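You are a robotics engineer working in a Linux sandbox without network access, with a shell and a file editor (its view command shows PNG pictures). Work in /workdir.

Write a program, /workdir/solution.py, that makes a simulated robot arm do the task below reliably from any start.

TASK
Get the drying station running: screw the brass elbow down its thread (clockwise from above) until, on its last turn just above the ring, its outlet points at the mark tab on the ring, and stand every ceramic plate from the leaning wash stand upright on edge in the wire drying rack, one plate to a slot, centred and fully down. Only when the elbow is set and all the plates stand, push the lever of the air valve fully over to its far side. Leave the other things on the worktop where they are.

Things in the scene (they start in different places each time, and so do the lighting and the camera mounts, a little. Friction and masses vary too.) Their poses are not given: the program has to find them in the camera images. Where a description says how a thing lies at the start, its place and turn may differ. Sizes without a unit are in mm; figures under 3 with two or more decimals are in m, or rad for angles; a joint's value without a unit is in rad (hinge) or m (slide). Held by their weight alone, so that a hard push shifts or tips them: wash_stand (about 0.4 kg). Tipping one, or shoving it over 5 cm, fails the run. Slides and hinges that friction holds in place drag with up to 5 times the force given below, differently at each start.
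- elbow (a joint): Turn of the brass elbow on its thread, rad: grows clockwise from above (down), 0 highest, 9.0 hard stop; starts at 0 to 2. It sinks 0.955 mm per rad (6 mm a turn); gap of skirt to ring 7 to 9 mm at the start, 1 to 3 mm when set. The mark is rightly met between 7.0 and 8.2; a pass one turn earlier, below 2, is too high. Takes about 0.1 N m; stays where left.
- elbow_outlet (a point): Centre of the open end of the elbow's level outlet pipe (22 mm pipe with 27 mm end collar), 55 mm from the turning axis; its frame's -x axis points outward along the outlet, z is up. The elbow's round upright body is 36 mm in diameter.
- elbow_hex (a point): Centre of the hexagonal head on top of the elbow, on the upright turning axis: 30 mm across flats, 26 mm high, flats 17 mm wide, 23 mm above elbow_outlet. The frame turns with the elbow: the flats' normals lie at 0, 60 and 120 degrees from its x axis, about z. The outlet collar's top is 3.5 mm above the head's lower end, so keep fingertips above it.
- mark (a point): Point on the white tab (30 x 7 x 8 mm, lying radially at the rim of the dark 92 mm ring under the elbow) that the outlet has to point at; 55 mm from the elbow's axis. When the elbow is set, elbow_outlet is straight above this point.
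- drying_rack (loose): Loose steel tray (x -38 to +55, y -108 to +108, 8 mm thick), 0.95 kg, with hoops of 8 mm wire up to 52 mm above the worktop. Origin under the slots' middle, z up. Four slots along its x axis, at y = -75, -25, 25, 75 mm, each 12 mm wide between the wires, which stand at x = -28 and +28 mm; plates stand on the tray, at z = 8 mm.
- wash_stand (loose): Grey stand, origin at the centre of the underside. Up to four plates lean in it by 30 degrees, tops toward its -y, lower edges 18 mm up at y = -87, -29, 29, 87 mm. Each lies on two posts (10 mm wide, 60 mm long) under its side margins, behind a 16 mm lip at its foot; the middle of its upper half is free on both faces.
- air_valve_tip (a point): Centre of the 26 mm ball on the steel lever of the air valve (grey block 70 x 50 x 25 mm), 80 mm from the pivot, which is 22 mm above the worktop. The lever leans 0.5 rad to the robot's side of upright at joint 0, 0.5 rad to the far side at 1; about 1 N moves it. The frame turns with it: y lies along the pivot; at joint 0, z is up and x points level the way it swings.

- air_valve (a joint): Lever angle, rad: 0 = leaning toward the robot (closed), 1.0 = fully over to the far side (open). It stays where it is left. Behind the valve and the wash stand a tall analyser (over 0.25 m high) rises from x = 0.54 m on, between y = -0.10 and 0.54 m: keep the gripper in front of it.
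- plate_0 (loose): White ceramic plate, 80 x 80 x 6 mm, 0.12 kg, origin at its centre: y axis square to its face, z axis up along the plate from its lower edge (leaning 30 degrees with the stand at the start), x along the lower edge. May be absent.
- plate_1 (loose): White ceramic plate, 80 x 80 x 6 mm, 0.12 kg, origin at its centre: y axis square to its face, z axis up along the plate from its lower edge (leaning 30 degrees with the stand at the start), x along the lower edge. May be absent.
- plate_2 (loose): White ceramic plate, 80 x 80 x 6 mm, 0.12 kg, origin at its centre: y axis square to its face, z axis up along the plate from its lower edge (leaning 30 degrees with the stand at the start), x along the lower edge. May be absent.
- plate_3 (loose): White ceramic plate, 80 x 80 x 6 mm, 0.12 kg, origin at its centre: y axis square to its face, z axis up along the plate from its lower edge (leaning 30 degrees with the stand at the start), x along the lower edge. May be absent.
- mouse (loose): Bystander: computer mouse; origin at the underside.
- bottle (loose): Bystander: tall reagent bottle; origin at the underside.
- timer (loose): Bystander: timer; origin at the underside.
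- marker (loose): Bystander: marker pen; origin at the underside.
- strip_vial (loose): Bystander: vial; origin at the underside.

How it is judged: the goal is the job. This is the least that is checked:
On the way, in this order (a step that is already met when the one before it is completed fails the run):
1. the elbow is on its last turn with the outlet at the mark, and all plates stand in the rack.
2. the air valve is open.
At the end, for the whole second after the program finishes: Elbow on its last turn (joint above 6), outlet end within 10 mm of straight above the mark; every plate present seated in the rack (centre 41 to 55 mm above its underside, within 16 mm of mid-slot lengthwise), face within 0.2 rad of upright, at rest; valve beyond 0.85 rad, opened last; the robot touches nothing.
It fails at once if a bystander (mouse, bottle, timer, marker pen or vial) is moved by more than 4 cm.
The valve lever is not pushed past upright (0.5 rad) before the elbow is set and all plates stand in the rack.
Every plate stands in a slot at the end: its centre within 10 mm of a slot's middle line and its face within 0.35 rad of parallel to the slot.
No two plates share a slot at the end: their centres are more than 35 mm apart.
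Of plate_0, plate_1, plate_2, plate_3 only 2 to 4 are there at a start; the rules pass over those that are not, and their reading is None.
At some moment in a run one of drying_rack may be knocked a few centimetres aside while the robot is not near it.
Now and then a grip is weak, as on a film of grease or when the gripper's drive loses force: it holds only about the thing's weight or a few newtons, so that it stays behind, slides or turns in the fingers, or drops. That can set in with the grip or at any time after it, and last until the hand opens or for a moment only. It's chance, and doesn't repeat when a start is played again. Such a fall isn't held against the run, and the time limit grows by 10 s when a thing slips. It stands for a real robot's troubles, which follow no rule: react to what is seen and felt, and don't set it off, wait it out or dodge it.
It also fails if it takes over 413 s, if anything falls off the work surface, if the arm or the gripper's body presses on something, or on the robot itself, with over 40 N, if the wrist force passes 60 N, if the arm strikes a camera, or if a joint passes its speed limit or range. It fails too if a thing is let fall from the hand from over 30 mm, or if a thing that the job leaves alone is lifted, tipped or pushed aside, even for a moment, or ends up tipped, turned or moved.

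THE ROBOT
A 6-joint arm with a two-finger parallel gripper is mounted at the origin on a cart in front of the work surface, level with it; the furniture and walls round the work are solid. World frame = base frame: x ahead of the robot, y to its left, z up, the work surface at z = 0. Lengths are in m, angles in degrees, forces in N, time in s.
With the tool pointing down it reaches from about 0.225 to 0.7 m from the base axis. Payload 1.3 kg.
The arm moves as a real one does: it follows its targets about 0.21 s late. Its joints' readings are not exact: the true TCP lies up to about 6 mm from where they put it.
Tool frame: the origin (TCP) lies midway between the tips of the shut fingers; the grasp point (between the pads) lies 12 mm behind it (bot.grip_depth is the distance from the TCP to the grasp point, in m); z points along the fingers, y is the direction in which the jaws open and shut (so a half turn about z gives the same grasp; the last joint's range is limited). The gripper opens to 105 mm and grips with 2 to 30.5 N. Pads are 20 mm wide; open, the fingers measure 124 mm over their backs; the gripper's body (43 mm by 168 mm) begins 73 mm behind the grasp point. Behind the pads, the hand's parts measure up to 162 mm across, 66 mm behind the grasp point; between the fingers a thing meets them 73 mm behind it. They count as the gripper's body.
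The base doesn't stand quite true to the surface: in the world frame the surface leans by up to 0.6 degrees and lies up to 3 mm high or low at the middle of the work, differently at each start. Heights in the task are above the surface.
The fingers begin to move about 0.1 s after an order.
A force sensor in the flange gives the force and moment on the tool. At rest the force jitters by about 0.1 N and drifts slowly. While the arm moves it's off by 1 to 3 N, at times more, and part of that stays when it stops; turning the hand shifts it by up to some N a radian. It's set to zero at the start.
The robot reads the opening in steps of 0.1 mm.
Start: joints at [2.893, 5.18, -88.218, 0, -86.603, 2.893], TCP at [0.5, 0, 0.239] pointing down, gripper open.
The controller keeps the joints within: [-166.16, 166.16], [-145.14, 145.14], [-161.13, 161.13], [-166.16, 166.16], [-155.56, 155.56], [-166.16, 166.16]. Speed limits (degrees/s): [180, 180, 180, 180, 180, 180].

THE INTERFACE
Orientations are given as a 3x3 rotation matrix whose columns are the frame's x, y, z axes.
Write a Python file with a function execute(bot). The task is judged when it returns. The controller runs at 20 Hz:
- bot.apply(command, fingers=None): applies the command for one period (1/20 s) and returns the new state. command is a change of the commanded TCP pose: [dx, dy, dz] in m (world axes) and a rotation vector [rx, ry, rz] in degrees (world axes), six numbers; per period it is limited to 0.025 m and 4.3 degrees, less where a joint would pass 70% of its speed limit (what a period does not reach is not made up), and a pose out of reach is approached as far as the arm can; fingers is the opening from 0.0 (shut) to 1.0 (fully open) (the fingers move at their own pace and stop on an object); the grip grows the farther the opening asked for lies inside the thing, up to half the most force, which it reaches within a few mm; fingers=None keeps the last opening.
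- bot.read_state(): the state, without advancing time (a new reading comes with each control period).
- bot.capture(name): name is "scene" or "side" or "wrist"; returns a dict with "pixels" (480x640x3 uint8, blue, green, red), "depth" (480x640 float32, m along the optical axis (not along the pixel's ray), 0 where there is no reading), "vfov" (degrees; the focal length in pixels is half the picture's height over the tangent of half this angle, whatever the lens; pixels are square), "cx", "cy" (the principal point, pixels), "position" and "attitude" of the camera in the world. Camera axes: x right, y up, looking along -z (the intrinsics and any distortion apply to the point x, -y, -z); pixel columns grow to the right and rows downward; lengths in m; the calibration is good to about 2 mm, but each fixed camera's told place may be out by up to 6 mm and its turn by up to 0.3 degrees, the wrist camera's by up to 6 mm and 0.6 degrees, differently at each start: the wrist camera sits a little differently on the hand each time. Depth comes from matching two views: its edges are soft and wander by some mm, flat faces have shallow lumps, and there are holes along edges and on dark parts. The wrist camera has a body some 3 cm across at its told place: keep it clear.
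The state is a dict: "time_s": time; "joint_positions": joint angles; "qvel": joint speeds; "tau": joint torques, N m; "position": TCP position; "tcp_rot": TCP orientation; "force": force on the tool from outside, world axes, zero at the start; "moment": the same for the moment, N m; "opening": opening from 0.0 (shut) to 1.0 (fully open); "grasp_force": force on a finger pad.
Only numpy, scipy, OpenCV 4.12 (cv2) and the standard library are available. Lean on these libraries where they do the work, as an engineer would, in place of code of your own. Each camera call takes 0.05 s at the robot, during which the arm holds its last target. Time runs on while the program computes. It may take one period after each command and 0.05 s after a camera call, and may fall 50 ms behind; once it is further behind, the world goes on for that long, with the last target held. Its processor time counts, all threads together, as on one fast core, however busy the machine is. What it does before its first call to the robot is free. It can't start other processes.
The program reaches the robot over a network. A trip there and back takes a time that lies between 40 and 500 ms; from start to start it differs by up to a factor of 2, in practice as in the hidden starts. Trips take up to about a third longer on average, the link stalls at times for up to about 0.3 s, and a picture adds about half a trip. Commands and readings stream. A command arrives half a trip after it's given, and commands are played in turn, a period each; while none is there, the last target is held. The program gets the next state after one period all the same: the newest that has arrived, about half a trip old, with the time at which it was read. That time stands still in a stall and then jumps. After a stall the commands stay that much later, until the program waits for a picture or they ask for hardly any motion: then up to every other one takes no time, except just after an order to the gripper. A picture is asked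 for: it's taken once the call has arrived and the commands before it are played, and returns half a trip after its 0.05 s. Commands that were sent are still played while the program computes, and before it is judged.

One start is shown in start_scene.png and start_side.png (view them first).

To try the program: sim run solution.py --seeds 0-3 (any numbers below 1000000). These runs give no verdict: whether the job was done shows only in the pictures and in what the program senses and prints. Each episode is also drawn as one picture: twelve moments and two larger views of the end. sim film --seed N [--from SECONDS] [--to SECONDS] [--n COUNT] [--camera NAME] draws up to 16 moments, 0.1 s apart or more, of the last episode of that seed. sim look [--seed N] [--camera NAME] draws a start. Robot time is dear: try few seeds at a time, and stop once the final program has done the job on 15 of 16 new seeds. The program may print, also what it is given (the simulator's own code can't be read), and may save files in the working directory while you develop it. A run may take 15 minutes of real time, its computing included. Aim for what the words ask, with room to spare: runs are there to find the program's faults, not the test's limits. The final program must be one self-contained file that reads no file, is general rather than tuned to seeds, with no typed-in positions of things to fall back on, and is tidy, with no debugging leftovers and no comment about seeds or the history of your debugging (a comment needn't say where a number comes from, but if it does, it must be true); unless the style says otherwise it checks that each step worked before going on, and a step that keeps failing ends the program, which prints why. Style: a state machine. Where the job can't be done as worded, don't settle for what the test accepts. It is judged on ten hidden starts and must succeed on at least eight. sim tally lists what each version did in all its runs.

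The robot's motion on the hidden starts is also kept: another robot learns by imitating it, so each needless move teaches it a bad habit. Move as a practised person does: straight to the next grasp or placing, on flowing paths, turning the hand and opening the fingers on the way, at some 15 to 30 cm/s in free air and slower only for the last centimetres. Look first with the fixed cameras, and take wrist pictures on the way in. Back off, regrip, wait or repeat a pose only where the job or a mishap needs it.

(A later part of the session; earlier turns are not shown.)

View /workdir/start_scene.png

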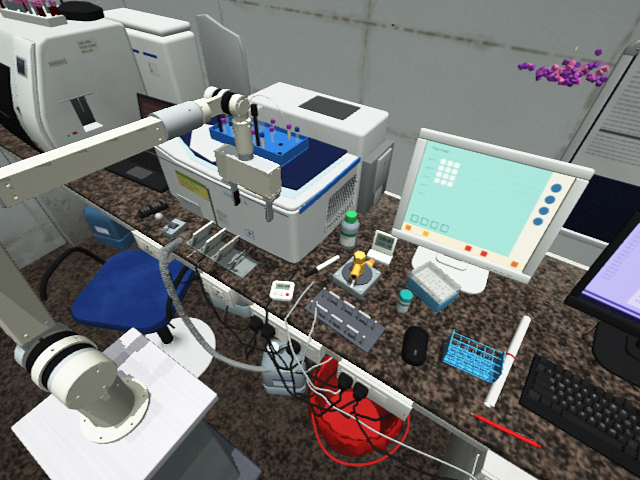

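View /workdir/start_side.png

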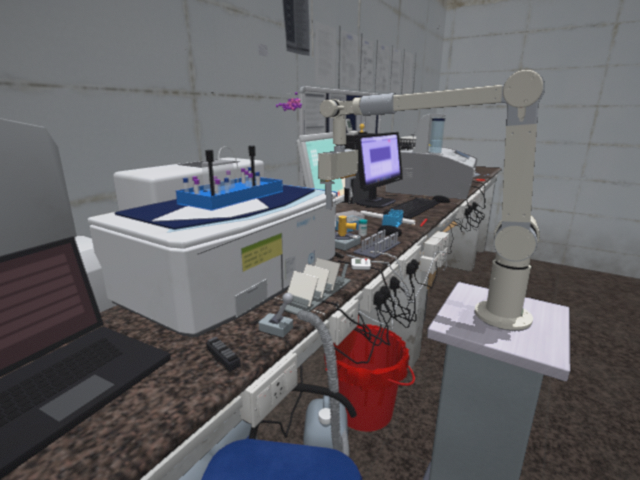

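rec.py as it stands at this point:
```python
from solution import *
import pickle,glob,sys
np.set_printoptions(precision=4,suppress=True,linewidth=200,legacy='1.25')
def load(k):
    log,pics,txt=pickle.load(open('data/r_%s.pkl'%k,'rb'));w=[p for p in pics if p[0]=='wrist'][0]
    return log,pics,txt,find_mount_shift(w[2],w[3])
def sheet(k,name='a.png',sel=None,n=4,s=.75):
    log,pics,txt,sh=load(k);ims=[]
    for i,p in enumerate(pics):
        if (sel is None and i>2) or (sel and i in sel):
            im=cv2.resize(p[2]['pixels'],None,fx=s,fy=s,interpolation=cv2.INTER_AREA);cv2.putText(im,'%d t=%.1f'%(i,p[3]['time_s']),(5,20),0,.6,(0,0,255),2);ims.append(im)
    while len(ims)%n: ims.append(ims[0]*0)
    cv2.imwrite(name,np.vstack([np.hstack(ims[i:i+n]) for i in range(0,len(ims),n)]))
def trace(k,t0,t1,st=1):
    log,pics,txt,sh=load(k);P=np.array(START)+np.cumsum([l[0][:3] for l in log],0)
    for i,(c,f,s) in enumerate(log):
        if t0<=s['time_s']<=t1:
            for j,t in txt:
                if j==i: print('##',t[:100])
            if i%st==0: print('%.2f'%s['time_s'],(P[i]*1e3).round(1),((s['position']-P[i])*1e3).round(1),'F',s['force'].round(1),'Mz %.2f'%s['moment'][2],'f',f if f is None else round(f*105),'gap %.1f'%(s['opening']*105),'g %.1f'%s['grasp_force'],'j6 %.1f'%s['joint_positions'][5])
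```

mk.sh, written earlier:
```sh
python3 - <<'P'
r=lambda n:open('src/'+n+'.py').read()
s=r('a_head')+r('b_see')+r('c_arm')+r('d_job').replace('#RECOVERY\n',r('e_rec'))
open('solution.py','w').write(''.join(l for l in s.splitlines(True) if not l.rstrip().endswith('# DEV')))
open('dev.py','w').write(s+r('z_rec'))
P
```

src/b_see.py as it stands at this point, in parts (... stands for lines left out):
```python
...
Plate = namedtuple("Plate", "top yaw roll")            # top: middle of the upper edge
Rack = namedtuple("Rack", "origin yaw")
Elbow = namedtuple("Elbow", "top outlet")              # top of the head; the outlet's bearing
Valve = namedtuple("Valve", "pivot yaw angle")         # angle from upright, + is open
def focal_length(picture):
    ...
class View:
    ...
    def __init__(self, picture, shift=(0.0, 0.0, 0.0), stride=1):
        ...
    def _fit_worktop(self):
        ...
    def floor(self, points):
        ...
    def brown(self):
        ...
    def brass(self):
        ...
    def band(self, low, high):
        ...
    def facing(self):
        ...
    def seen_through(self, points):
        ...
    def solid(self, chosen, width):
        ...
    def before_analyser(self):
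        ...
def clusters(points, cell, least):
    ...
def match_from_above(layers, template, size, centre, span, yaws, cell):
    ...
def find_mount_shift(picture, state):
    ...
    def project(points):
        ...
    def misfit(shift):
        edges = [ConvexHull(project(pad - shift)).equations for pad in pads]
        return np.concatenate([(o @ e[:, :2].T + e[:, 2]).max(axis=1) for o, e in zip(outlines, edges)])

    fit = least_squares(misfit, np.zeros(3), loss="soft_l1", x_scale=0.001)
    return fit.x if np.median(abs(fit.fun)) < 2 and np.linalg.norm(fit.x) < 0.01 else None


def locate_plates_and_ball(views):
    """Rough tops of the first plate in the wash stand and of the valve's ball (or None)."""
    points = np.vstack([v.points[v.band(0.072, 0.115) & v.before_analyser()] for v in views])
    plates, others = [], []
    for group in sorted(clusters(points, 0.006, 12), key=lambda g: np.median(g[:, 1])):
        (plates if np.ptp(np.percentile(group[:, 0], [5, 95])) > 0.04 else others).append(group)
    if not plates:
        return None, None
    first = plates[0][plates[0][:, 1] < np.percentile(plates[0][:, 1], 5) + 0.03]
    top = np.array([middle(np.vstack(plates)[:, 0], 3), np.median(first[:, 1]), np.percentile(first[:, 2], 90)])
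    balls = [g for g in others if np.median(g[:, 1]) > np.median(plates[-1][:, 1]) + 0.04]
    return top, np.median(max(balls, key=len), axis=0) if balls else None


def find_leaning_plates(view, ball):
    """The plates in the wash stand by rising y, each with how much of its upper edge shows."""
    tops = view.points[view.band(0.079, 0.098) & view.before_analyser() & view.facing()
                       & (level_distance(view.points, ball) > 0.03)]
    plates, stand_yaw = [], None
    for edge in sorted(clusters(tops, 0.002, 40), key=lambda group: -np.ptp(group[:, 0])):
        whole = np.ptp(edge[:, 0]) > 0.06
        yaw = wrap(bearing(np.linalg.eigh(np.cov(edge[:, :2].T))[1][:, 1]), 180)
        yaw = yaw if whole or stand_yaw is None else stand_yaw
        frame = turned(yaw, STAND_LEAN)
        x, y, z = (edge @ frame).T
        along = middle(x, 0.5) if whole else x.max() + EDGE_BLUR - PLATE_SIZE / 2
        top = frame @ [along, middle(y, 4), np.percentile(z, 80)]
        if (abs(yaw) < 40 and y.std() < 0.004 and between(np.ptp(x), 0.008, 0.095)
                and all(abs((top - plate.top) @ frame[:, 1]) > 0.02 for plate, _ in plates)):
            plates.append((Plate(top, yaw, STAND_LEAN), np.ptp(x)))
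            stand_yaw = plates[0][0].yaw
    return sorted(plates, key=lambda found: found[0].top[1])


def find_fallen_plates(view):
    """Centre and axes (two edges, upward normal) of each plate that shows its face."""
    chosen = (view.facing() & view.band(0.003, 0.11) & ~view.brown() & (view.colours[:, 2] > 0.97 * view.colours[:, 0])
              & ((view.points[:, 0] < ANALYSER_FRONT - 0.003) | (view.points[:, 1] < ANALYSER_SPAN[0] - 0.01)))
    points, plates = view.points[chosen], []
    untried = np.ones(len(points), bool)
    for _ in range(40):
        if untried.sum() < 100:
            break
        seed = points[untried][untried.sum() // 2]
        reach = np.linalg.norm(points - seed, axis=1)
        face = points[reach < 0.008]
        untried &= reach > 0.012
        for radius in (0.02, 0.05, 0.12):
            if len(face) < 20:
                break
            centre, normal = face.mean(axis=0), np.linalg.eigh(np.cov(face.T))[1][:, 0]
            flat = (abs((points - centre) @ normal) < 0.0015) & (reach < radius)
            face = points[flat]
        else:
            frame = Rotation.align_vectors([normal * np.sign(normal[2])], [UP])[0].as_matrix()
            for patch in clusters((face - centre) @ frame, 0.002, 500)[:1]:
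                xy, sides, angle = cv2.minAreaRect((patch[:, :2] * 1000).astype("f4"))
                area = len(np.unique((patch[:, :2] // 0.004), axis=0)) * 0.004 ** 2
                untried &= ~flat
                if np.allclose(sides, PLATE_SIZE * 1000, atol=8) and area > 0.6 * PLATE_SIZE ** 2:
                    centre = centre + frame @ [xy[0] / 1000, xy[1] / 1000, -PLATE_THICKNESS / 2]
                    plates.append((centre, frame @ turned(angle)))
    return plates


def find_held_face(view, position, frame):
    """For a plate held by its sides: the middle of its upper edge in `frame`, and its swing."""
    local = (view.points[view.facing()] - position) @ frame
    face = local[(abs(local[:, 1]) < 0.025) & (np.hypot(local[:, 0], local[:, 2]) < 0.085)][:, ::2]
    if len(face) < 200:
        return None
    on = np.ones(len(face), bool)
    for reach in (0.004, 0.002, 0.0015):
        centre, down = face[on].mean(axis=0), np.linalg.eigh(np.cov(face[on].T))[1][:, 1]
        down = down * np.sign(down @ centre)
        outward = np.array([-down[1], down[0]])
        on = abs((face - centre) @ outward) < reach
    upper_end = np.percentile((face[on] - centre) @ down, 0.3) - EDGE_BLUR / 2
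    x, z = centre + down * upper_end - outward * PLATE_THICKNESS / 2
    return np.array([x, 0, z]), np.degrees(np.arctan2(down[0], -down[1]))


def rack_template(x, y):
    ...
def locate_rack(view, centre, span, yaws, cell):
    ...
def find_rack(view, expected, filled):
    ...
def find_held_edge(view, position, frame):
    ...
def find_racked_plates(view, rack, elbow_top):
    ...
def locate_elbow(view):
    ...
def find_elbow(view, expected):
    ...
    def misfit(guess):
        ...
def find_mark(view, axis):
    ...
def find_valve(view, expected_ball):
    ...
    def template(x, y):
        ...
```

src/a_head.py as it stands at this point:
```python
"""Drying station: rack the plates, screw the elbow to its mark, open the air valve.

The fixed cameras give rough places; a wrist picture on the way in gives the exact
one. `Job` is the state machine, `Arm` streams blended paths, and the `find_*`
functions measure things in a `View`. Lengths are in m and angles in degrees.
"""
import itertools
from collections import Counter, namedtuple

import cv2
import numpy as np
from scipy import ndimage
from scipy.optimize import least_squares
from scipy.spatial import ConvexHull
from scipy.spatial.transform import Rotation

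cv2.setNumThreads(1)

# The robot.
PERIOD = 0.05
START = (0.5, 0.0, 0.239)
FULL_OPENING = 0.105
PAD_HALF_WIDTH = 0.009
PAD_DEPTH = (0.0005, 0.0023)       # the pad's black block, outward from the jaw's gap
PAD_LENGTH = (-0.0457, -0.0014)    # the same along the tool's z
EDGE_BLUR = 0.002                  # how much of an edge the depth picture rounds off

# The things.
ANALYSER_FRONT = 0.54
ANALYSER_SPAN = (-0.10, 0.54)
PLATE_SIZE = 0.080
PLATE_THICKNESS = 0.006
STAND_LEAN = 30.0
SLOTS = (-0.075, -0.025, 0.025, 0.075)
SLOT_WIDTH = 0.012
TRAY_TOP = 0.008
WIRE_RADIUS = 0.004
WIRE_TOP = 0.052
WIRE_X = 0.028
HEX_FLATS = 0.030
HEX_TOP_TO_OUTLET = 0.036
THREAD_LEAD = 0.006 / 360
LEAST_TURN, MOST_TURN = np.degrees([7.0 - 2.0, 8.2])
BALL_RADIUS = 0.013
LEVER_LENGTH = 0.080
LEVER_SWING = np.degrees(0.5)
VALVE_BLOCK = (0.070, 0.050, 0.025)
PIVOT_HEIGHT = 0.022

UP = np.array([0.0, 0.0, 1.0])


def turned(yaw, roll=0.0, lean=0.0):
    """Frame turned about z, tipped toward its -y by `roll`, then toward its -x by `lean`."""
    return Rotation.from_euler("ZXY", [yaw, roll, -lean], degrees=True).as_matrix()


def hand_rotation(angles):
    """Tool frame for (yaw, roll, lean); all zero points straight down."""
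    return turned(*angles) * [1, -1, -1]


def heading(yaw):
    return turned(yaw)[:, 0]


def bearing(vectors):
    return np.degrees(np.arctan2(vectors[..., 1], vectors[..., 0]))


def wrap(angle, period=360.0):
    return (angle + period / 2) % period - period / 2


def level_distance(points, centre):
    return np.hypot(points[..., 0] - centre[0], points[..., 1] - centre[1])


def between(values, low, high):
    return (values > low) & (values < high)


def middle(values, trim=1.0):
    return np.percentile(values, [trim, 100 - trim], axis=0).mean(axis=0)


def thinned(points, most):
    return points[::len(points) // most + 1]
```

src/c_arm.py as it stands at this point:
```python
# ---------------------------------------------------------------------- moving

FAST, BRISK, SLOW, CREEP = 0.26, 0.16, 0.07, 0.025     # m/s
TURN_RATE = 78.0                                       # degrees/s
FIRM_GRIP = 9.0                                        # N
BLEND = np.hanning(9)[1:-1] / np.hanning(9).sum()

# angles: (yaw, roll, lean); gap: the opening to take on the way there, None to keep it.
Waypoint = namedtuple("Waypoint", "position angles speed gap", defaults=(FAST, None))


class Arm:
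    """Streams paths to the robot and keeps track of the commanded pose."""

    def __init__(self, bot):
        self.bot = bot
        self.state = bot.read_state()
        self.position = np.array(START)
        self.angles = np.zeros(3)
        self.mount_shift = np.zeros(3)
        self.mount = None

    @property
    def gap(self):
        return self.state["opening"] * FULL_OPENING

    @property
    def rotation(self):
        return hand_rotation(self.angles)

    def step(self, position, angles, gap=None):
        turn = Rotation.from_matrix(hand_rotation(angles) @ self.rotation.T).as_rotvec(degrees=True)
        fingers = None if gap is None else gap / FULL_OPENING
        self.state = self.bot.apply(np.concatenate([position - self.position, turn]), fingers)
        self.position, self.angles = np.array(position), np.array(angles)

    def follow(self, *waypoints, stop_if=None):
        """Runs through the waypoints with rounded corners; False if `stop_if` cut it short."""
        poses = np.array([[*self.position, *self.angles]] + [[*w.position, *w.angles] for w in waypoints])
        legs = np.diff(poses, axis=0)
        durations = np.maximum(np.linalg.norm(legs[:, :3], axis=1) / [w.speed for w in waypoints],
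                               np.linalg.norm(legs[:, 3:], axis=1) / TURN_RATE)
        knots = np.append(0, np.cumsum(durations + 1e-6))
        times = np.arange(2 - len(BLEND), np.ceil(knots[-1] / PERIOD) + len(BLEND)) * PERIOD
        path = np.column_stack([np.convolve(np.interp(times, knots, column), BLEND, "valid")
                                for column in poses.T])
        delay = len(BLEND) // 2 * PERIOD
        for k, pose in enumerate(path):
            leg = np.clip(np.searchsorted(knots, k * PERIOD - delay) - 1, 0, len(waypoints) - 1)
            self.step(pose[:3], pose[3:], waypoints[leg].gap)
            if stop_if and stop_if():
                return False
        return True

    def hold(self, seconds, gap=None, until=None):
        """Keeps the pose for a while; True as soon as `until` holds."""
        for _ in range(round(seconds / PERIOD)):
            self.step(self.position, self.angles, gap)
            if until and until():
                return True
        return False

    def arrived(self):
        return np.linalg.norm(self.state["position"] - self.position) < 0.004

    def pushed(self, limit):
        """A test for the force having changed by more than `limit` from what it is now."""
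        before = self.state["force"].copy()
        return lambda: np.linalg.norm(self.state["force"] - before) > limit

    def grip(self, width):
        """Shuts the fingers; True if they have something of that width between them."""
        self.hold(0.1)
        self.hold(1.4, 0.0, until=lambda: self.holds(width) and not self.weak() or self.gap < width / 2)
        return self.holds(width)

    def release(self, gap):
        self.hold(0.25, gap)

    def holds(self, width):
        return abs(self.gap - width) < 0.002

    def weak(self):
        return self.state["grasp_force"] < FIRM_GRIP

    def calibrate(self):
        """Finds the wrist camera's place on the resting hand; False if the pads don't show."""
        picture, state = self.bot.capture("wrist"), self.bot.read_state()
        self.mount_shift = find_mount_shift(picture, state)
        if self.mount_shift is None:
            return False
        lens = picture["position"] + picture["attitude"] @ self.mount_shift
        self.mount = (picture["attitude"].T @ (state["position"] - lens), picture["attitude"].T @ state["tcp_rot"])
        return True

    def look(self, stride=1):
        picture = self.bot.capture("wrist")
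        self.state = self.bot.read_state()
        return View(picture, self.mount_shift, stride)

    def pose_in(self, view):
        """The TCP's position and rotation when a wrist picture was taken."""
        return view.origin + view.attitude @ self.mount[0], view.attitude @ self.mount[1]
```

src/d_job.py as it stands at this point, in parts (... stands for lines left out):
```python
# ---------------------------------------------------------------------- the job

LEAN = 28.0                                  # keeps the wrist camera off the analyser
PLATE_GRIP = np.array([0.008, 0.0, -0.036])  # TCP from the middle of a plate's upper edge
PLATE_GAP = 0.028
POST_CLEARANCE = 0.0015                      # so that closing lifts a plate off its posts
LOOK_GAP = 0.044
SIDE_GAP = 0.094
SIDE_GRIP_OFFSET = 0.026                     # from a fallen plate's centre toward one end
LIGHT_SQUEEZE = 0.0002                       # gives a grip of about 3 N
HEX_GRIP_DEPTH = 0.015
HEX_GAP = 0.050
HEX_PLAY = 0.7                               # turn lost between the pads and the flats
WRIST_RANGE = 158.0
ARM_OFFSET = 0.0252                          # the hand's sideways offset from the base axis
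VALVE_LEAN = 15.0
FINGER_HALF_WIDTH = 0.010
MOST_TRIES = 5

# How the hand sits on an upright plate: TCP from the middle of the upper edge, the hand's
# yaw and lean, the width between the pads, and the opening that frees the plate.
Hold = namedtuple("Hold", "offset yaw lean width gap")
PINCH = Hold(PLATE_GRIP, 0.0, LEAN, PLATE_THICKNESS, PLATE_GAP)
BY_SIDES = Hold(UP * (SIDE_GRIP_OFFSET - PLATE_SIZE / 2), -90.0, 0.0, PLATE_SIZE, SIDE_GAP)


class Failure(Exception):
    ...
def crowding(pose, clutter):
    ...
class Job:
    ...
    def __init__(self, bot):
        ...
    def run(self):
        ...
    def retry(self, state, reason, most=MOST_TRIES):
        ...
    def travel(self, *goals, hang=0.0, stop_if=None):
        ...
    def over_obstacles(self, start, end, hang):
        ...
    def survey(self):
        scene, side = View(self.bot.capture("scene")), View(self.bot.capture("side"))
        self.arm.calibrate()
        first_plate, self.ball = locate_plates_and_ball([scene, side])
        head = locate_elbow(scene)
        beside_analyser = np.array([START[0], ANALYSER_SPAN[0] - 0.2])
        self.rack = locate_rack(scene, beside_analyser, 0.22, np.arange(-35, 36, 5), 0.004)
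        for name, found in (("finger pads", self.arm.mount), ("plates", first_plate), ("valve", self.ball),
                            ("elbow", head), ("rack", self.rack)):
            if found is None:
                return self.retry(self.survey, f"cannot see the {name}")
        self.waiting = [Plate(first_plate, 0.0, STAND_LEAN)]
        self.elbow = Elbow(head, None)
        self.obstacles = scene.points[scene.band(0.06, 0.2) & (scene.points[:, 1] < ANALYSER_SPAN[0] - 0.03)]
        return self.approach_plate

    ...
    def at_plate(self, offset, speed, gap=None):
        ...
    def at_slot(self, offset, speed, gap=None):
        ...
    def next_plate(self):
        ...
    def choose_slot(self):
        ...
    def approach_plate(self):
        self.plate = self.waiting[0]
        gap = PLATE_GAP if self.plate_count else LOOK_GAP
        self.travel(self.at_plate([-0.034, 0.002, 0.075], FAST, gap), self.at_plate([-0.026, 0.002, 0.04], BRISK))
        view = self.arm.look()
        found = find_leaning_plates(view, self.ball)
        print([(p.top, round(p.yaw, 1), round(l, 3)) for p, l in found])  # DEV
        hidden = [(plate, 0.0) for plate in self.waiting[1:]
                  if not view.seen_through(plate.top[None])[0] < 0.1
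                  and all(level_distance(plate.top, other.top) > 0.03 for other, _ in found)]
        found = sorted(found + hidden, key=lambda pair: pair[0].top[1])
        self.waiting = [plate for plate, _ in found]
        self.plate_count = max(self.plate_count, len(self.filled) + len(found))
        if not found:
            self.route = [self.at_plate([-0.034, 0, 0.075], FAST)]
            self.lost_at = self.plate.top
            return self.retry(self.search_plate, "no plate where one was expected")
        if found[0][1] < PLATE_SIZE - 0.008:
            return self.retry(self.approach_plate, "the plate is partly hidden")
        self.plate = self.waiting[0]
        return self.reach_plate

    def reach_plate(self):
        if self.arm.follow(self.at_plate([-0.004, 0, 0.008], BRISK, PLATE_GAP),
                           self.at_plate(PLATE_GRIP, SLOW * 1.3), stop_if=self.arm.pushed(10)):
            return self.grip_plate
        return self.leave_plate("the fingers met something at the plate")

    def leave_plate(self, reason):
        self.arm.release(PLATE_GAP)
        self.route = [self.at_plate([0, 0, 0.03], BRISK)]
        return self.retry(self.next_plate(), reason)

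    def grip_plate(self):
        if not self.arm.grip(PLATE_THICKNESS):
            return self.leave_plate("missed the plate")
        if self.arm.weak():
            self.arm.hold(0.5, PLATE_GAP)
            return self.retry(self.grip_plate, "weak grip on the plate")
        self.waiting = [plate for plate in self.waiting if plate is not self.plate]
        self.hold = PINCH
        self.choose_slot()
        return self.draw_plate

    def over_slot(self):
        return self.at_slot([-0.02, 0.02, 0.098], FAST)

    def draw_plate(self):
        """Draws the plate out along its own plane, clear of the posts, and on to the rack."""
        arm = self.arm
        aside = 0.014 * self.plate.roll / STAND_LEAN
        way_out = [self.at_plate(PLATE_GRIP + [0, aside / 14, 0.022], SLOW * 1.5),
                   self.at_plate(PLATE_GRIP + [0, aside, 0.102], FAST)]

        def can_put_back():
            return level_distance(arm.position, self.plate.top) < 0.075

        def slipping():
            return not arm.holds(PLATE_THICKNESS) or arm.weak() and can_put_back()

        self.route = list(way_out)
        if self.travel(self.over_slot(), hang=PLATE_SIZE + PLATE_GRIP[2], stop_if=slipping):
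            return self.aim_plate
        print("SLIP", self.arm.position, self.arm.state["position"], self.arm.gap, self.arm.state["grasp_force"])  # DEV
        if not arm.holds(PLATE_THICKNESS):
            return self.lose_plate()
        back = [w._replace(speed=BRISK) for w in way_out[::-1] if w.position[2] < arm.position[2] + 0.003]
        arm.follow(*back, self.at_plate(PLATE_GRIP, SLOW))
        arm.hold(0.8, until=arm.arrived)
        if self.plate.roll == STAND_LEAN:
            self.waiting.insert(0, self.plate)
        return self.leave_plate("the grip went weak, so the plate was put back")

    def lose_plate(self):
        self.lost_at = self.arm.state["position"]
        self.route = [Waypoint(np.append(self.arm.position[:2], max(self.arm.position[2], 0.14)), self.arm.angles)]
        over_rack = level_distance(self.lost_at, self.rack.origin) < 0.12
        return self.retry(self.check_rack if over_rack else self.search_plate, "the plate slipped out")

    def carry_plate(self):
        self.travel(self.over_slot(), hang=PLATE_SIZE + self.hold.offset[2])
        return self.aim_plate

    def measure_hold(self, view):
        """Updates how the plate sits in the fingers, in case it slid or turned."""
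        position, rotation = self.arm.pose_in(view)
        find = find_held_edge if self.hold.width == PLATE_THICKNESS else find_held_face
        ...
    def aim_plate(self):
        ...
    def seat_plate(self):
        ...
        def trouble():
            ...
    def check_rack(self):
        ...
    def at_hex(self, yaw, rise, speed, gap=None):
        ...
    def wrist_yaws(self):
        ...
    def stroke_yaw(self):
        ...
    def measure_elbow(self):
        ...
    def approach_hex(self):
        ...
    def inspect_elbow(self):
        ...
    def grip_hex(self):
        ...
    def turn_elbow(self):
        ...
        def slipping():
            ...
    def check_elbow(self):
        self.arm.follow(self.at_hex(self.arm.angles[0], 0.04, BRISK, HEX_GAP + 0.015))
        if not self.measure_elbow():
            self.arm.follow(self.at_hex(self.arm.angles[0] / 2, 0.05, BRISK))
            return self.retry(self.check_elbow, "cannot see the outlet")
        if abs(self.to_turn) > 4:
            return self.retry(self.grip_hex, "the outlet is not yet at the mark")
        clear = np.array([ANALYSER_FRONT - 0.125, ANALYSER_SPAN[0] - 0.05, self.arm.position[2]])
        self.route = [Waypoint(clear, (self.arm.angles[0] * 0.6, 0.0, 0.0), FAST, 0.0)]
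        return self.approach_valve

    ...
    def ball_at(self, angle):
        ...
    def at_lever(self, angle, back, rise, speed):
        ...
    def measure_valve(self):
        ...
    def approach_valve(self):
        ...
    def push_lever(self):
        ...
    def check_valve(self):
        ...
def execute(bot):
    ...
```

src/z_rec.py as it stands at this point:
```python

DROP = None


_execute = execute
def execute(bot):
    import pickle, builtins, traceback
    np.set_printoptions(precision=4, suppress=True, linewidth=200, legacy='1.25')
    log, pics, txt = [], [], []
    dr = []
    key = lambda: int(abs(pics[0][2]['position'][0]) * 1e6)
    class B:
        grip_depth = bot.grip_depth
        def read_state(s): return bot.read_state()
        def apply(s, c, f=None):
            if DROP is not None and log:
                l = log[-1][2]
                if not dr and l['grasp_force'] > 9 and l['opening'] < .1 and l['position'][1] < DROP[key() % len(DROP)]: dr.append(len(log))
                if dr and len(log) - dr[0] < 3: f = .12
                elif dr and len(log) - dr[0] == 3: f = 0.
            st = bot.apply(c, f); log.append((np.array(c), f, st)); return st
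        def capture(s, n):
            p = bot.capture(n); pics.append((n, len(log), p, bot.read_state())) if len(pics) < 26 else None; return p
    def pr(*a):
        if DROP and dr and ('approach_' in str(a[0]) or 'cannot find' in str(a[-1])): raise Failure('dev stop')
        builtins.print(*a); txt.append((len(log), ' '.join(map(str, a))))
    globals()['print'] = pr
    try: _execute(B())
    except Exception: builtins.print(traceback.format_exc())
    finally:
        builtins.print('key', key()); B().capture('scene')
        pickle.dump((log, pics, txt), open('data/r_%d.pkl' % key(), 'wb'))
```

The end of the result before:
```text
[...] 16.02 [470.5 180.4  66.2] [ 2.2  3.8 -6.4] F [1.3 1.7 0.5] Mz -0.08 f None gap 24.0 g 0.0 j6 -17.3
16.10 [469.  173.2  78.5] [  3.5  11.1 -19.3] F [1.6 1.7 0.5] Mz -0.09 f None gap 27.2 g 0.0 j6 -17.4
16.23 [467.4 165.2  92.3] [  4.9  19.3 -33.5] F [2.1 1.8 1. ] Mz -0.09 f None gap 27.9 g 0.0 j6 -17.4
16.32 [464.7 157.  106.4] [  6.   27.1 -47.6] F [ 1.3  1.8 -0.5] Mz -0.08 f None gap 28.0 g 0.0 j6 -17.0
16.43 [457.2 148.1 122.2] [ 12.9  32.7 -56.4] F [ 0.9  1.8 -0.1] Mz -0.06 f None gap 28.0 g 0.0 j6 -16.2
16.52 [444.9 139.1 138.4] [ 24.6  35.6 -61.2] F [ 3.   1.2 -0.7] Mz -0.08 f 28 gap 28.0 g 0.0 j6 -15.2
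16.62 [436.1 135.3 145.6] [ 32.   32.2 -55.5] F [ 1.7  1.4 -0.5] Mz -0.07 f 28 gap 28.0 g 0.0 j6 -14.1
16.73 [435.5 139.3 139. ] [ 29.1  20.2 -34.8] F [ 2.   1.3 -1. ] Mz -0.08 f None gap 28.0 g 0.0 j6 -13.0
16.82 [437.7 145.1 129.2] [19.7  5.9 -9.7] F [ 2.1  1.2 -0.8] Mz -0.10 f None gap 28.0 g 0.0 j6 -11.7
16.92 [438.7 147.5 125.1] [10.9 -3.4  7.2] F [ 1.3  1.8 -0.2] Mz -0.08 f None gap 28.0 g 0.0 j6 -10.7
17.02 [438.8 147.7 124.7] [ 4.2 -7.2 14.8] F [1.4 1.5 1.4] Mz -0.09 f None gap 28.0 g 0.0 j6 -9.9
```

```bash
cd /workdir; python3 - <<'E'
s=open('src/b_see.py').read()
a=s.index("def locate_plates_and_ball");b=s.index("def find_fallen_plates")
s=s[:a]+'''def locate_plates_and_ball(views):
    """Rough tops of the outermost plates in the wash stand, and of the valve's ball beyond them."""
    points = np.vstack([v.points[v.band(0.072, 0.115) & v.before_analyser()] for v in views])
    wide, narrow = [], []
    for group in clusters(points, 0.006, 12):
        (wide if np.ptp(np.percentile(group[:, 0], [5, 95])) > 0.04 else narrow).append(group)
    if not wide:
        return None, None
    x, y, z = np.vstack(wide).T
    first = min(np.percentile(group[:, 1], 5) for group in wide)
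    last = max(np.percentile(group[:, 1], 95) for group in wide)
    ends = [np.array([middle(x, 3), np.median(y[abs(y - end) < 0.03]), np.percentile(z, 90)]) for end in (first, last)]
    balls = [group for group in narrow if np.median(group[:, 1]) > last + 0.04]
    return ends, np.median(balls[0], axis=0) if balls else None


def find_leaning_plates(view, ball):
    """The plates in the wash stand, from their upper edges, each with the length that shows."""
    tops = view.points[view.band(0.079, 0.098) & view.before_analyser() & view.facing()
                       & (level_distance(view.points, ball) > 0.05)]
    found = []
    for edge in sorted(clusters(tops, 0.002, 40), key=lambda group: -np.ptp(group[:, 0])):
        whole = np.ptp(edge[:, 0]) > 0.06
        yaw = wrap(bearing(principal_axes(edge[:, :2])[:, 1]), 180) if whole or not found else found[0][0].yaw
        frame = turned(yaw, STAND_LEAN)
        x, y, z = (edge @ frame).T
        along = middle(x, 0.5) if whole else x.max() + EDGE_BLUR - PLATE_SIZE / 2
        top = frame @ [along, middle(y, 4), np.percentile(z, 80)]
        steps = [(top - other.top) @ frame for other, _ in found]
        in_row = all(abs(step[0]) < 0.03 and abs(step[1]) > 0.02 for step in steps)
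        if in_row and abs(yaw) < 40 and y.std() < 0.004 and between(np.ptp(x), 0.008, 0.095):
            found.append((Plate(top, yaw, STAND_LEAN), np.ptp(x)))
    return found


'''+s[b:]
s=s.replace("np.linalg.eigh(np.cov(face.T))[1][:, 0]","principal_axes(face)[:, 0]").replace("np.linalg.eigh(np.cov(face[on].T))[1][:, 1]","principal_axes(face[on])[:, 1]")
open('src/b_see.py','w').write(s)
s=open('src/a_head.py').read()
s=s.replace("def thinned",'''def principal_axes(points):
    """As columns, from the least spread to the most."""
    return np.linalg.eigh(np.cov(points.T))[1]


def thinned''')
open('src/a_head.py','w').write(s)

s=open('src/c_arm.py').read()
s=s.replace('''        self.hold(1.4, 0.0, until=lambda: self.holds(width) and not self.weak() or self.gap < width / 2)
        return self.holds(width)
''','''        self.hold(2.0, 0.0, until=lambda: self.gap < width + 0.001)
        if self.weak():
            self.hold(0.3, until=lambda: not self.weak())
        return self.holds(width)
''')
open('src/c_arm.py','w').write(s)

s=open('src/d_job.py').read()
s=s.replace("POST_CLEARANCE = 0.0015 ","POST_CLEARANCE = 0.002  ")
s=s.replace("first_plate, self.ball =","plates, self.ball =").replace('("plates", first_plate)','("plates", plates)')
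s=s.replace("[Plate(first_plate, 0.0, STAND_LEAN)]","[Plate(top, 0.0, STAND_LEAN) for top in plates]")
a=s.index("        hidden = [(plate, 0.0)");b=s.index("    def reach_plate")
s=s[:a]+'''        self.plate_count = max(self.plate_count, len(self.filled) + len(found))
        found += [(plate, 0.0) for plate in self.waiting[1:]
                  if not view.seen_through(plate.top[None])[0] < 0.1     # behind a finger or out of view
                  and all(level_distance(plate.top, other.top) > 0.04 for other, _ in found)]
        found.sort(key=lambda pair: pair[0].top[1])
        self.waiting = [plate for plate, _ in found]
        if len(self.filled) + len(found) < self.plate_count:
            self.lost_at = self.plate.top
            return self.retry(self.search_plate, "a plate is no longer in the wash stand")
        if not found:
            return self.retry(self.check_rack, "no plate where one was expected")
        self.plate, shown = found[0]
        if shown < PLATE_SIZE - 0.008:
            return self.retry(self.approach_plate, "the plate is partly hidden")
        return self.reach_plate

'''+s[b:]
a=s.index("    def leave_plate");b=s.index("    def lose_plate")
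s=s[:a]+'''    def leave_plate(self, reason):
        self.arm.release(PLATE_GAP)
        self.route = [self.at_plate([0, 0, 0.01], BRISK)]
        return self.retry(self.next_plate(), reason)

    def grip_plate(self):
        if not self.arm.grip(PLATE_THICKNESS):
            return self.leave_plate("missed the plate")
        if self.arm.weak():
            return self.retry(self.regrip_plate, "the grip is weak", most=MOST_SLIPS)
        self.waiting = [plate for plate in self.waiting if plate is not self.plate]
        self.hold = PINCH
        self.choose_slot()
        return self.draw_plate

    def regrip_plate(self):
        self.arm.hold(2.0, 3 * PLATE_THICKNESS, until=lambda: self.arm.gap > 2 * PLATE_THICKNESS)
        return self.grip_plate

    def over_slot(self):
        return self.at_slot([-0.02, 0.02, 0.098], FAST)

    def draw_plate(self):
        """Draws the plate out along its own plane, clear of the posts, and on to the rack."""
        arm = self.arm
        aside = self.plate.roll / STAND_LEAN
        way_out = [self.at_plate(PLATE_GRIP + [0, 0.0005 * aside, 0.022], SLOW * 1.5),
                   self.at_plate(PLATE_GRIP + [0, 0.013 * aside, 0.102], FAST)]

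        def near_its_place(position):
            return level_distance(position, self.plate.top) < 0.075

        def slipping():
            return not arm.holds(PLATE_THICKNESS) or arm.weak() and near_its_place(arm.position)

        self.route = list(way_out)
        if self.travel(self.over_slot(), hang=PLATE_SIZE + PLATE_GRIP[2], stop_if=slipping):
            return self.aim_plate
        print("SLIP", self.arm.position, self.arm.state["position"], self.arm.gap, self.arm.state["grasp_force"])  # DEV
        if self.plate.roll == STAND_LEAN and near_its_place(arm.state["position"]):
            self.waiting.insert(0, self.plate)
            if not arm.holds(PLATE_THICKNESS):
                return self.retry(self.approach_plate, "the plate stayed behind", most=MOST_SLIPS)
        if not arm.holds(PLATE_THICKNESS):
            return self.lose_plate()
        hardly_moved = arm.position[2] < way_out[0].position[2]
        back = [w._replace(speed=BRISK) for w in way_out[::-1] if w.position[2] < arm.position[2] + 0.003]
        arm.follow(*back, self.at_plate(PLATE_GRIP, SLOW))
        if hardly_moved:
            return self.retry(self.regrip_plate, "the grip is weak", most=MOST_SLIPS)
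        arm.hold(0.8, until=arm.arrived)
        return self.leave_plate("the grip went weak, so the plate was put back")

'''+s[b:]
s=s.replace("MOST_TRIES = 5\n","MOST_TRIES = 5\nMOST_SLIPS = 10\n")
s=s.replace("ANALYSER_SPAN[0] - 0.05, self.arm.position[2]])","ANALYSER_SPAN[0] - 0.11, self.arm.position[2]])")
open('src/d_job.py','w').write(s)

s=open('src/z_rec.py').read()
s=s.replace("            st = bot.apply(c, f);","""            if FAULT and log:
                l = log[-1][2]; cur = [t for j, t in txt if ' s  ' in t][-1].split()[-1]; since = len(log) - [j for j, t in txt if ' s  ' in t][-1]
                for name, at, fing, n in FAULT:
                    if cur == name and since == at and (name, at) not in fired: fired[name, at] = len(log)
                    if (name, at) in fired:
                        d = len(log) - fired[name, at]
                        if d < n: f = fing
                        elif d == n and cur == name: f = 0.
            st = bot.apply(c, f);""").replace("    dr = []\n","    dr = []; fired = {}\n").replace("DROP = None\n","DROP = None\nFAULT = None\n")
open('src/z_rec.py','w').write(s)
E
sh mk.sh; cat > t.py <<'E'
from rec import *
np.set_printoptions(precision=0)
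for f in sorted(glob.glob('data/p0*')):
    d=pickle.load(open(f,'rb'));e,b=locate_plates_and_ball([View(d['scene']),View(d['side'])]);print(f,e[0]*1e3,e[1]*1e3,b*1e3)
E
python3 t.py
sed "s/^FAULT = None/FAULT = [('draw_plate',2,.12,16),('turn_elbow',25,.34,30)]/" dev.py > drop.py;  sim run drop.py --seeds 19 | cut -c1-200
sed "s/^FAULT = None/FAULT = [('seat_plate',1,.12,4)]/" dev.py > drop.py;  sim run drop.py --seeds 13,15 | cut -c1-250
```

```text
data/p0_15421.pkl [460. 120.  80.] [460. 176.  80.] [414. 448.  94.]
data/p0_17814.pkl [475.  88.  86.] [475. 202.  86.] [427. 386.  99.]
data/p0_19580.pkl [485.  29.  82.] [485. 206.  82.] [431. 401.  91.]
data/p0_23331.pkl [474.  18.  85.] [474. 133.  85.] [431. 381.  95.]
data/p0_27571.pkl [484.  68.  86.] [484. 238.  86.] [434. 383. 104.]
data/p0_29338.pkl [481. 166.  81.] [481. 221.  81.] [432. 398.  98.]
data/p0_32421.pkl [468.  28.  81.] [468. 144.  81.] [432. 378.  89.]
data/p0_35532.pkl [468.  37.  81.] [468. 210.  81.] [418. 364.  97.]
data/p0_37225.pkl [472.  37.  79.] [472. 212.  79.] [420. 374.  85.]
data/p0_37384.pkl [478.  58.  80.] [478. 230.  80.] [442. 409.  93.]
data/p0_42442.pkl [475.  88.  83.] [475. 260.  83.] [414. 456.  99.]
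data/p0_44428.pkl [480.  82.  85.] [480. 140.  85.] [438. 377. 102.]
data/p0_46425.pkl [467.  27.  81.] [467. 200.  81.] [416. 389.  90.]
data/p0_51553.pkl [466. 109.  82.] [466. 224.  82.] [410. 437.  93.]
data/p0_58106.pkl [453. 135.  84.] [453. 306.  84.] [418. 447.  98.]
data/p0_58923.pkl [462.  17.  88.] [462. 133.  88.] [434. 419. 100.]
seed 19: ran (50.99 s, 0.24 s of it while the program computed)
  peaks (forces smoothed over 0.04 s; joint_speed as a share of its limit): {'wrist_N': 13.86, 'joint_speed': 0.59}
  printed:
       0.0 s  survey
       0.0 s  approach_plate
    [(array([0.4769, 0.1251, 0.088 ]), 1.2, 0.078), (array([0.4762, 0.1826, 0.0876]), 1.2, 0.042)]
       2.4 s  reach_plate
       3.5 s  grip_plate
       4.1 s  draw_plate
    SLIP [0.485  0.1213 0.1113] [0.484  0.145  0.0574] 0.010480011422044546 0.0
              setback: the plate stayed behind
       4.6 s  approach_plate
    [(array([0.4773, 0.1249, 0.0879]), 1.0, 0.076), (array([0.4759, 0.1821, 0.0871]), 1.0, 0.057)]
       5.8 s  reach_plate
       6.8 s  grip_plate
       7.5 s  draw_plate
       9.7 s  aim_plate
    Rack(origin=array([ 0.5064, -0.2956,  0.0001]), yaw=-7.492335874338545) True Hold(offset=array([ 0.0079,  0.    , -0.0357]), yaw=0.0, lean=27.84036412585898, width=0.006, gap=0.028) 2 15.249163806
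      10.1 s  seat_plate
    [ 0.6507 -0.2065 -1.7552] [0.     0.0003 0.003 ] 15.249399840831757
      12.4 s  approach_plate
    [(array([0.4758, 0.1825, 0.0886]), 1.1, 0.077)]
      15.5 s  reach_plate
      16.5 s  grip_plate
      17.1 s  draw_plate
      19.4 s  aim_plate
    Rack(origin=array([ 0.507 , -0.2958,  0.0008]), yaw=-7.684321553305254) True Hold(offset=array([ 0.0078,  0.    , -0.0357]), yaw=0.0, lean=27.77660455942462, width=0.006, gap=0.028) 3 15.209769308
      19.8 s  seat_plate
    [ 0.4405  0.3265 -1.8226] [-0.0001  0.0001  0.0034] 15.210000872612
      22.0 s  check_rack
    Rack(origin=array([ 0.5076, -0.2956,  0.0005]), yaw=-7.544375758601861) {2: array([-0.0006, -0.0007,  0.0006]), 3: array([-0.0006, -0.0016,  0.0002])} [ 0.5811 -0.2502  0.0427]
      23.2 s  approach_hex
    Elbow(top=array([ 0.6288, -0.2598,  0.1195]), outlet=-153.54175228425666) 396.8381050462756 169.62014266946775 169.62014266946775
      24.4 s  grip_hex
      25.9 s  turn_elbow
              setback: the fingers slipped on the elbow
      27.7 s  check_elbow
    Elbow(top=array([ 0.6285, -0.2595,  0.1182]), outlet=127.84300245806294) 319.0553295044633 168.78767295359964 168.78767295359964
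              setback: the outlet is not yet at the mark
      28.7 s  grip_hex
      30.4 s  turn_elbow
      31.7 s  grip_hex
      36.5 s  turn_elbow
      41.0 s  check_elbow
    Elbow(top=array([ 0.6285, -0.2593,  0.1128]), outlet=168.36203147262694) -0.6064361049476759 168.96846757757461 False
      42.0 s  approach_valve
    Valve(pivot=array([0.4581, 0.421 , 0.0276]), yaw=1, angle=-29.15045714003974)
      45.9 s  push_lever
      48.1 s  check_valve
    Valve(pivot=array([0.4572, 0.4213, 0.0268]), yaw=1, angle=27.484641049388753)
    done: plates racked, elbow set, valve open
    key 35326
seed 19 drawn, picture: /workdir/pics/film_51_19.png
1 run
seed 13: ran (27.88 s, 0.23 s of it while the program computed)
  peaks (forces smoothed over 0.04 s; joint_speed as a share of its limit): {'wrist_N': 14.24, 'joint_speed': 0.69}
  printed:
       0.0 s  survey
       0.0 s  approach_plate
    [(array([0.4747, 0.0737, 0.0892]), -5.2, 0.078), (array([0.4796, 0.1311, 0.0881]), -5.2, 0.048)]
       2.5 s  reach_plate
       3.5 s  grip_plate
       4.1 s  draw_plate
       6.1 s  aim_plate
    Rack(origin=array([ 0.4894, -0.2839,  0.004 ]), yaw=-13.470976763960572) True Hold(offset=array([ 0.0075,  0.    , -0.0357]), yaw=0.0, lean=28.25546869254472, width=0.006, gap=0.028) 2 15.240248143672943
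       6.4 s  seat_plate
    [-1.6012  2.8116 -1.7022] [-0.0086  0.0282  0.0269] 0.0
              setback: the plate slipped out
       6.9 s  check_rack
    Rack(origin=array([ 0.4895, -0.2842,  0.0032]), yaw=-13.424535715743508) {} [ 0.596  -0.2828  0.0443]
              setback: a plate is missing
       7.9 s  search_plate
    fallen [ 0.5016 -0.2761  0.0579] [0.0042 0.0158 0.9999] 46.9966194081519
    [(5.0, array([47., -0., 28.]), False), (5.0, array([47., -0., 15.]), False), (5.0, array([47., -0.,  0.]), False), (5.0, array([-43.,  -1.,  28.]), False), (5.0, array([-43.,  -1.,  15.]), False), (5.0, array([-43.,  -1.,   0.]), False)]
       8.9 s  grip_sides
      16.0 s  swing_plate
    light 0.07988335237007424 1.714925086711645
    Hold(offset=array([ 0.    , -0.0124,  0.0079]), yaw=-90.0, lean=113.97783037304907, width=0.08, gap=0.094)
      19.7 s  carry_plate
      22.5 s  aim_plate
    None False Hold(offset=array([ 0.    , -0.013 ,  0.0077]), yaw=-90.0, lean=111.79955644953834, width=0.08, gap=0.094) 2 15.228565579745919
              setback: cannot see the slot clearly
      23.1 s  carry_plate
      23.5 s  aim_plate
    None False Hold(offset=array([ 0.    , -0.0131,  0.0078]), yaw=-90.0, lean=110.76814404302046, width=0.08, gap=0.094) 2 15.229086050530896
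              setback: cannot see the slot clearly
      24.0 s  carry_plate
      24.4 s  aim_plate
    None False Hold(offset=array([ 0.    , -0.0131,  0.0074]), yaw=-90.0, lean=110.8359625326879, width=0.08, gap=0.094) 2 15.229070387722459
              setback: cannot see the slot clearly
      24.7 s  carry_plate
      25.1 s  aim_plate
    None False Hold(offset=array([ 0.    , -0.0128,  0.0077]), yaw=-90.0, lean=112.57936184001159, width=0.08, gap=0.094) 2 15.229139982839115
              setback: cannot see the slot clearly
      25.4 s  carry_plate
      25.8 s  aim_plate
    None False Hold(offset=array([ 0.    , -0.0125,  0.008 ]), yaw=-90.0, lean=114.23123470724032, width=0.08, gap=0.094) 2 15.229357576172333
              setback: cannot see the slot clearly
    stopped: cannot see the slot clearly
    key 44428
seed 15: ran (26.29 s, 0.37 s of it while the program computed)
  peaks (forces smoothed over 0.04 s; joint_speed as a share of its limit): {'wrist_N': 2.34, 'joint_speed': 0.42}
  printed:
       0.0 s  survey
       0.0 s  approach_plate
    [(array([0.4574, 0.1068, 0.0877]), -0.6, 0.077), (array([0.4582, 0.1639, 0.0872]), -0.6, 0.059)]
       2.6 s  reach_plate
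       3.6 s  grip_plate
       4.2 s  draw_plate
       6.5 s  aim_plate
    Rack(origin=array([ 0.483 , -0.3294, -0.0009]), yaw=-2.059669740410932) True Hold(offset=array([ 0.0067,  0.    , -0.0358]), yaw=0.0, lean=28.279122992748707, width=0.006, gap=0.028) 2 15.249159336090088
       6.9 s  seat_plate
    [-0.2651 -0.0036  1.3428] [-0.0062  0.0214  0.0231] 0.0
              setback: the plate slipped out
       7.4 s  check_rack
    Rack(origin=array([ 0.4825, -0.3296, -0.0012]), yaw=-2.1962341091915976) {} [ 0.5896 -0.2353  0.0396]
              setback: a plate is missing
       8.3 s  search_plate
              setback: cannot find the fallen plate
      14.9 s  check_rack
    Rack(origin=array([ 0.4824, -0.3294, -0.0012]), yaw=-2.3256986224010228) {} [ 0.591  -0.2358  0.0394]
              setback: a plate is missing
      18.0 s  search_plate
              setback: cannot find the fallen plate
    stopped: cannot find the fallen plate
    key 15421
seed 13 drawn, picture: /workdir/pics/film_53_13.png
seed 15 drawn, picture: /workdir/pics/film_53_15.png
2 run
```

```bash
cd /workdir; python3 -c "
from rec import *
sheet(44428,'a.png',(6,7,8,13));sheet(15421,'b.png',(5,6,7,8))
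cv2.imwrite('a.png',np.vstack([cv2.imread('a.png'),cv2.imread('b.png')]));trace(44428,15.5,19.7,3)"
```

View /workdir/a.png

```text
15.62 [ 489.8 -288.7   59.3] [-0.1 -0.  -0.4] F [-0.4 -3.2 -1.3] Mz 0.09 f 0 gap 83.1 g 0.2 j6 -101.6
15.78 [ 489.8 -288.7   59.3] [-0.1  0.  -0.4] F [-0.5 -3.4 -1.3] Mz 0.11 f 0 gap 83.0 g 0.2 j6 -101.6
15.93 [ 489.8 -288.7   59.3] [-0.  -0.  -0.4] F [-0.9 -3.3 -1.5] Mz 0.09 f 0 gap 83.0 g 0.2 j6 -101.6
##   16.0 s  swing_plate
16.07 [ 489.8 -288.7   59.3] [ 0.1 -0.  -0.4] F [-0.1 -3.6 -1.9] Mz 0.09 f 80 gap 79.1 g 15.2 j6 -101.6
16.23 [ 489.8 -288.7   59.3] [ 0.1 -0.  -0.4] F [-0.1 -3.4 -1.8] Mz 0.06 f 80 gap 79.1 g 15.2 j6 -101.6
16.38 [ 489.8 -288.7   59.3] [ 0.1 -0.  -0.4] F [-0.  -3.3 -1.8] Mz 0.07 f 80 gap 79.1 g 15.2 j6 -101.6
16.52 [ 489.8 -288.7   59.3] [ 0.1 -0.1 -0.5] F [ 0.1 -3.5 -1.3] Mz 0.07 f 80 gap 79.8 g 2.8 j6 -101.6
16.68 [ 489.8 -288.7   61.3] [ 0.1 -0.1 -2.5] F [ 0.1 -3.7 -0.7] Mz 0.07 f None gap 79.9 g 2.1 j6 -101.6
16.83 [ 489.8 -288.7   69.8] [  0.1  -0.1 -11. ] F [-0.1 -3.6 -0.7] Mz 0.07 f None gap 79.9 g 2.1 j6 -101.6
16.98 [ 489.8 -288.7   80.3] [  0.1  -0.1 -21.5] F [-0.  -3.7 -0.7] Mz 0.08 f None gap 79.9 g 2.1 j6 -101.6
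17.13 [ 489.8 -288.7   90.8] [ -0.3   0.4 -31.9] F [ 0.2 -3.9 -1.5] Mz 0.02 f None gap 79.9 g 2.0 j6 -101.6
17.27 [ 489.8 -288.7  101.3] [ -2.    2.1 -40.2] F [-0.2 -2.6 -3.2] Mz 0.05 f None gap 79.9 g 2.0 j6 -101.2
17.42 [ 489.8 -288.7  111.8] [ -1.6   1.7 -39.8] F [-0.  -3.4 -2.9] Mz 0.07 f None gap 79.9 g 1.9 j6 -100.6
17.58 [ 489.8 -288.7  122.3] [ -0.3   0.5 -36.2] F [-0.1 -3.4 -3.6] Mz 0.07 f None gap 79.9 g 1.8 j6 -99.9
17.73 [ 489.8 -288.7  132.8] [ -0.1   0.2 -35.5] F [ 0.9 -3.4 -3.6] Mz 0.09 f None gap 79.9 g 1.9 j6 -99.3
17.88 [ 489.8 -288.7  143.3] [ -0.1   0.1 -35.4] F [-0.3 -3.1 -3.4] Mz 0.04 f None gap 79.9 g 2.1 j6 -98.6
18.03 [ 489.8 -288.7  153.6] [ -0.   -0.1 -35. ] F [-0.  -3.9 -3.4] Mz 0.06 f None gap 79.9 g 2.5 j6 -98.0
18.06 [ 489.8 -288.7  159.4] [ -0.   -0.1 -39.1] F [ 0.1 -3.4 -2.7] Mz 0.06 f None gap 79.9 g 2.5 j6 -97.9
18.32 [ 489.8 -288.7  160. ] [  0.1   0.  -21. ] F [-0.3 -2.8 -3.7] Mz 0.04 f None gap 79.9 g 1.7 j6 -96.7
18.48 [ 489.8 -288.7  160. ] [  0.1   0.  -11.4] F [ 0.  -3.8 -3.8] Mz 0.08 f None gap 79.9 g 1.7 j6 -96.1
18.62 [ 489.8 -288.7  160. ] [ 0.2 -0.  -4.3] F [ 0.3 -3.4 -3.7] Mz 0.05 f None gap 79.9 g 1.7 j6 -95.7
18.77 [ 489.8 -288.7  160. ] [ 0.1  0.  -1.6] F [-0.2 -3.7 -3.9] Mz 0.06 f None gap 79.9 g 1.7 j6 -95.5
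## light 0.07988335237007424 1.714925086711645
18.93 [ 489.8 -288.7  160. ] [-0.   0.1 -1. ] F [ 0.2 -3.4 -4. ] Mz 0.08 f None gap 79.9 g 1.7 j6 -95.5
19.07 [ 489.8 -288.7  160. ] [-0.   0.1 -0.7] F [ 0.1 -3.6 -3.7] Mz 0.08 f None gap 79.9 g 1.7 j6 -95.5
19.23 [ 489.8 -288.7  160. ] [-0.   0.1 -0.6] F [ 0.2 -3.7 -3.8] Mz 0.07 f None gap 79.9 g 1.7 j6 -95.5
```

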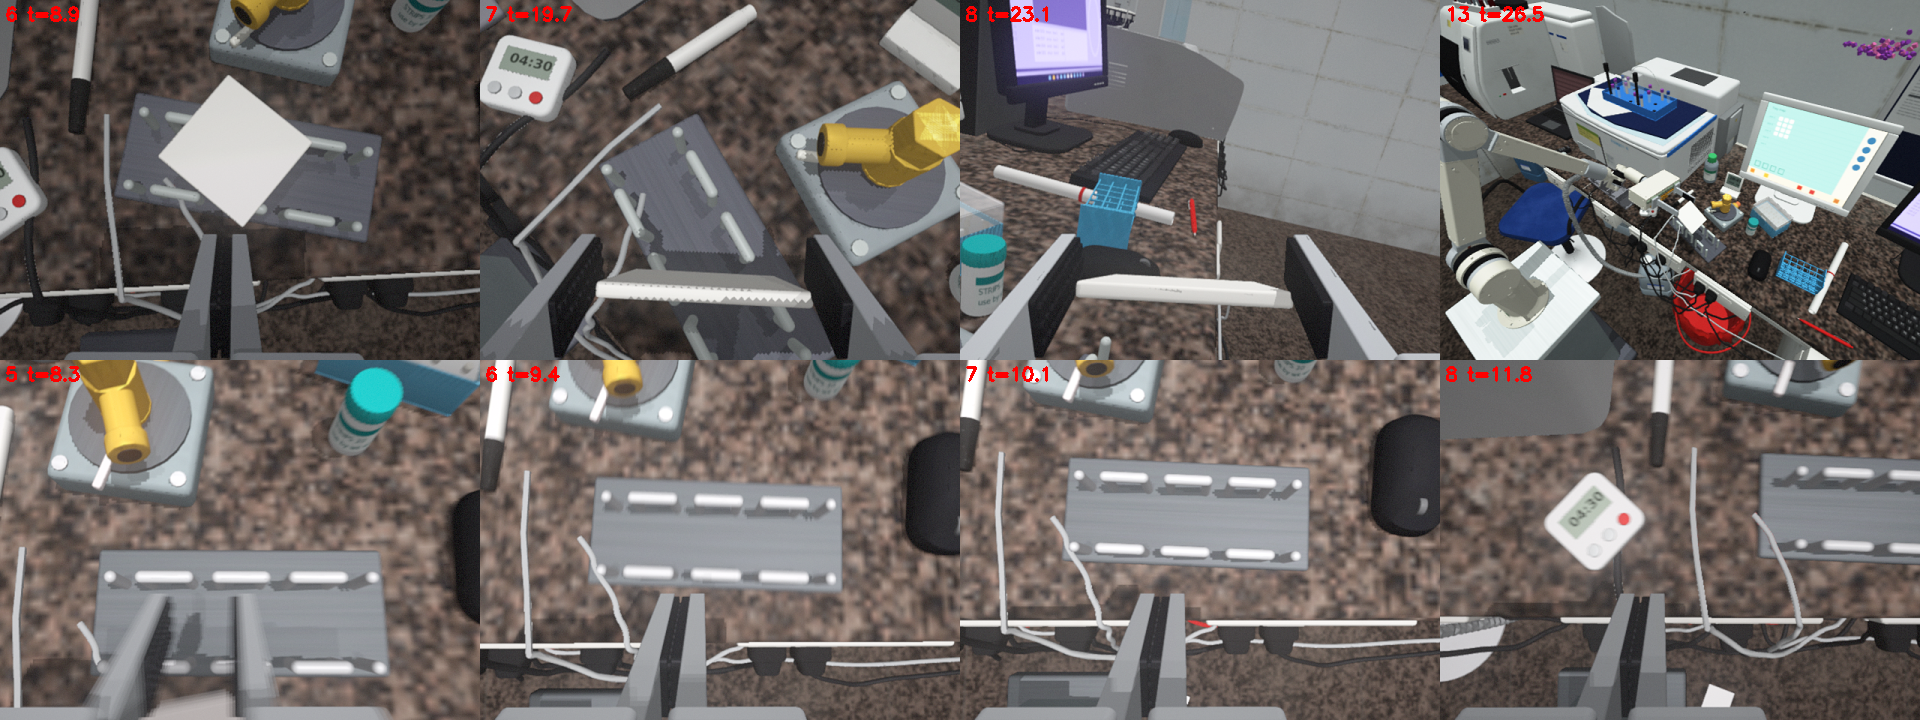

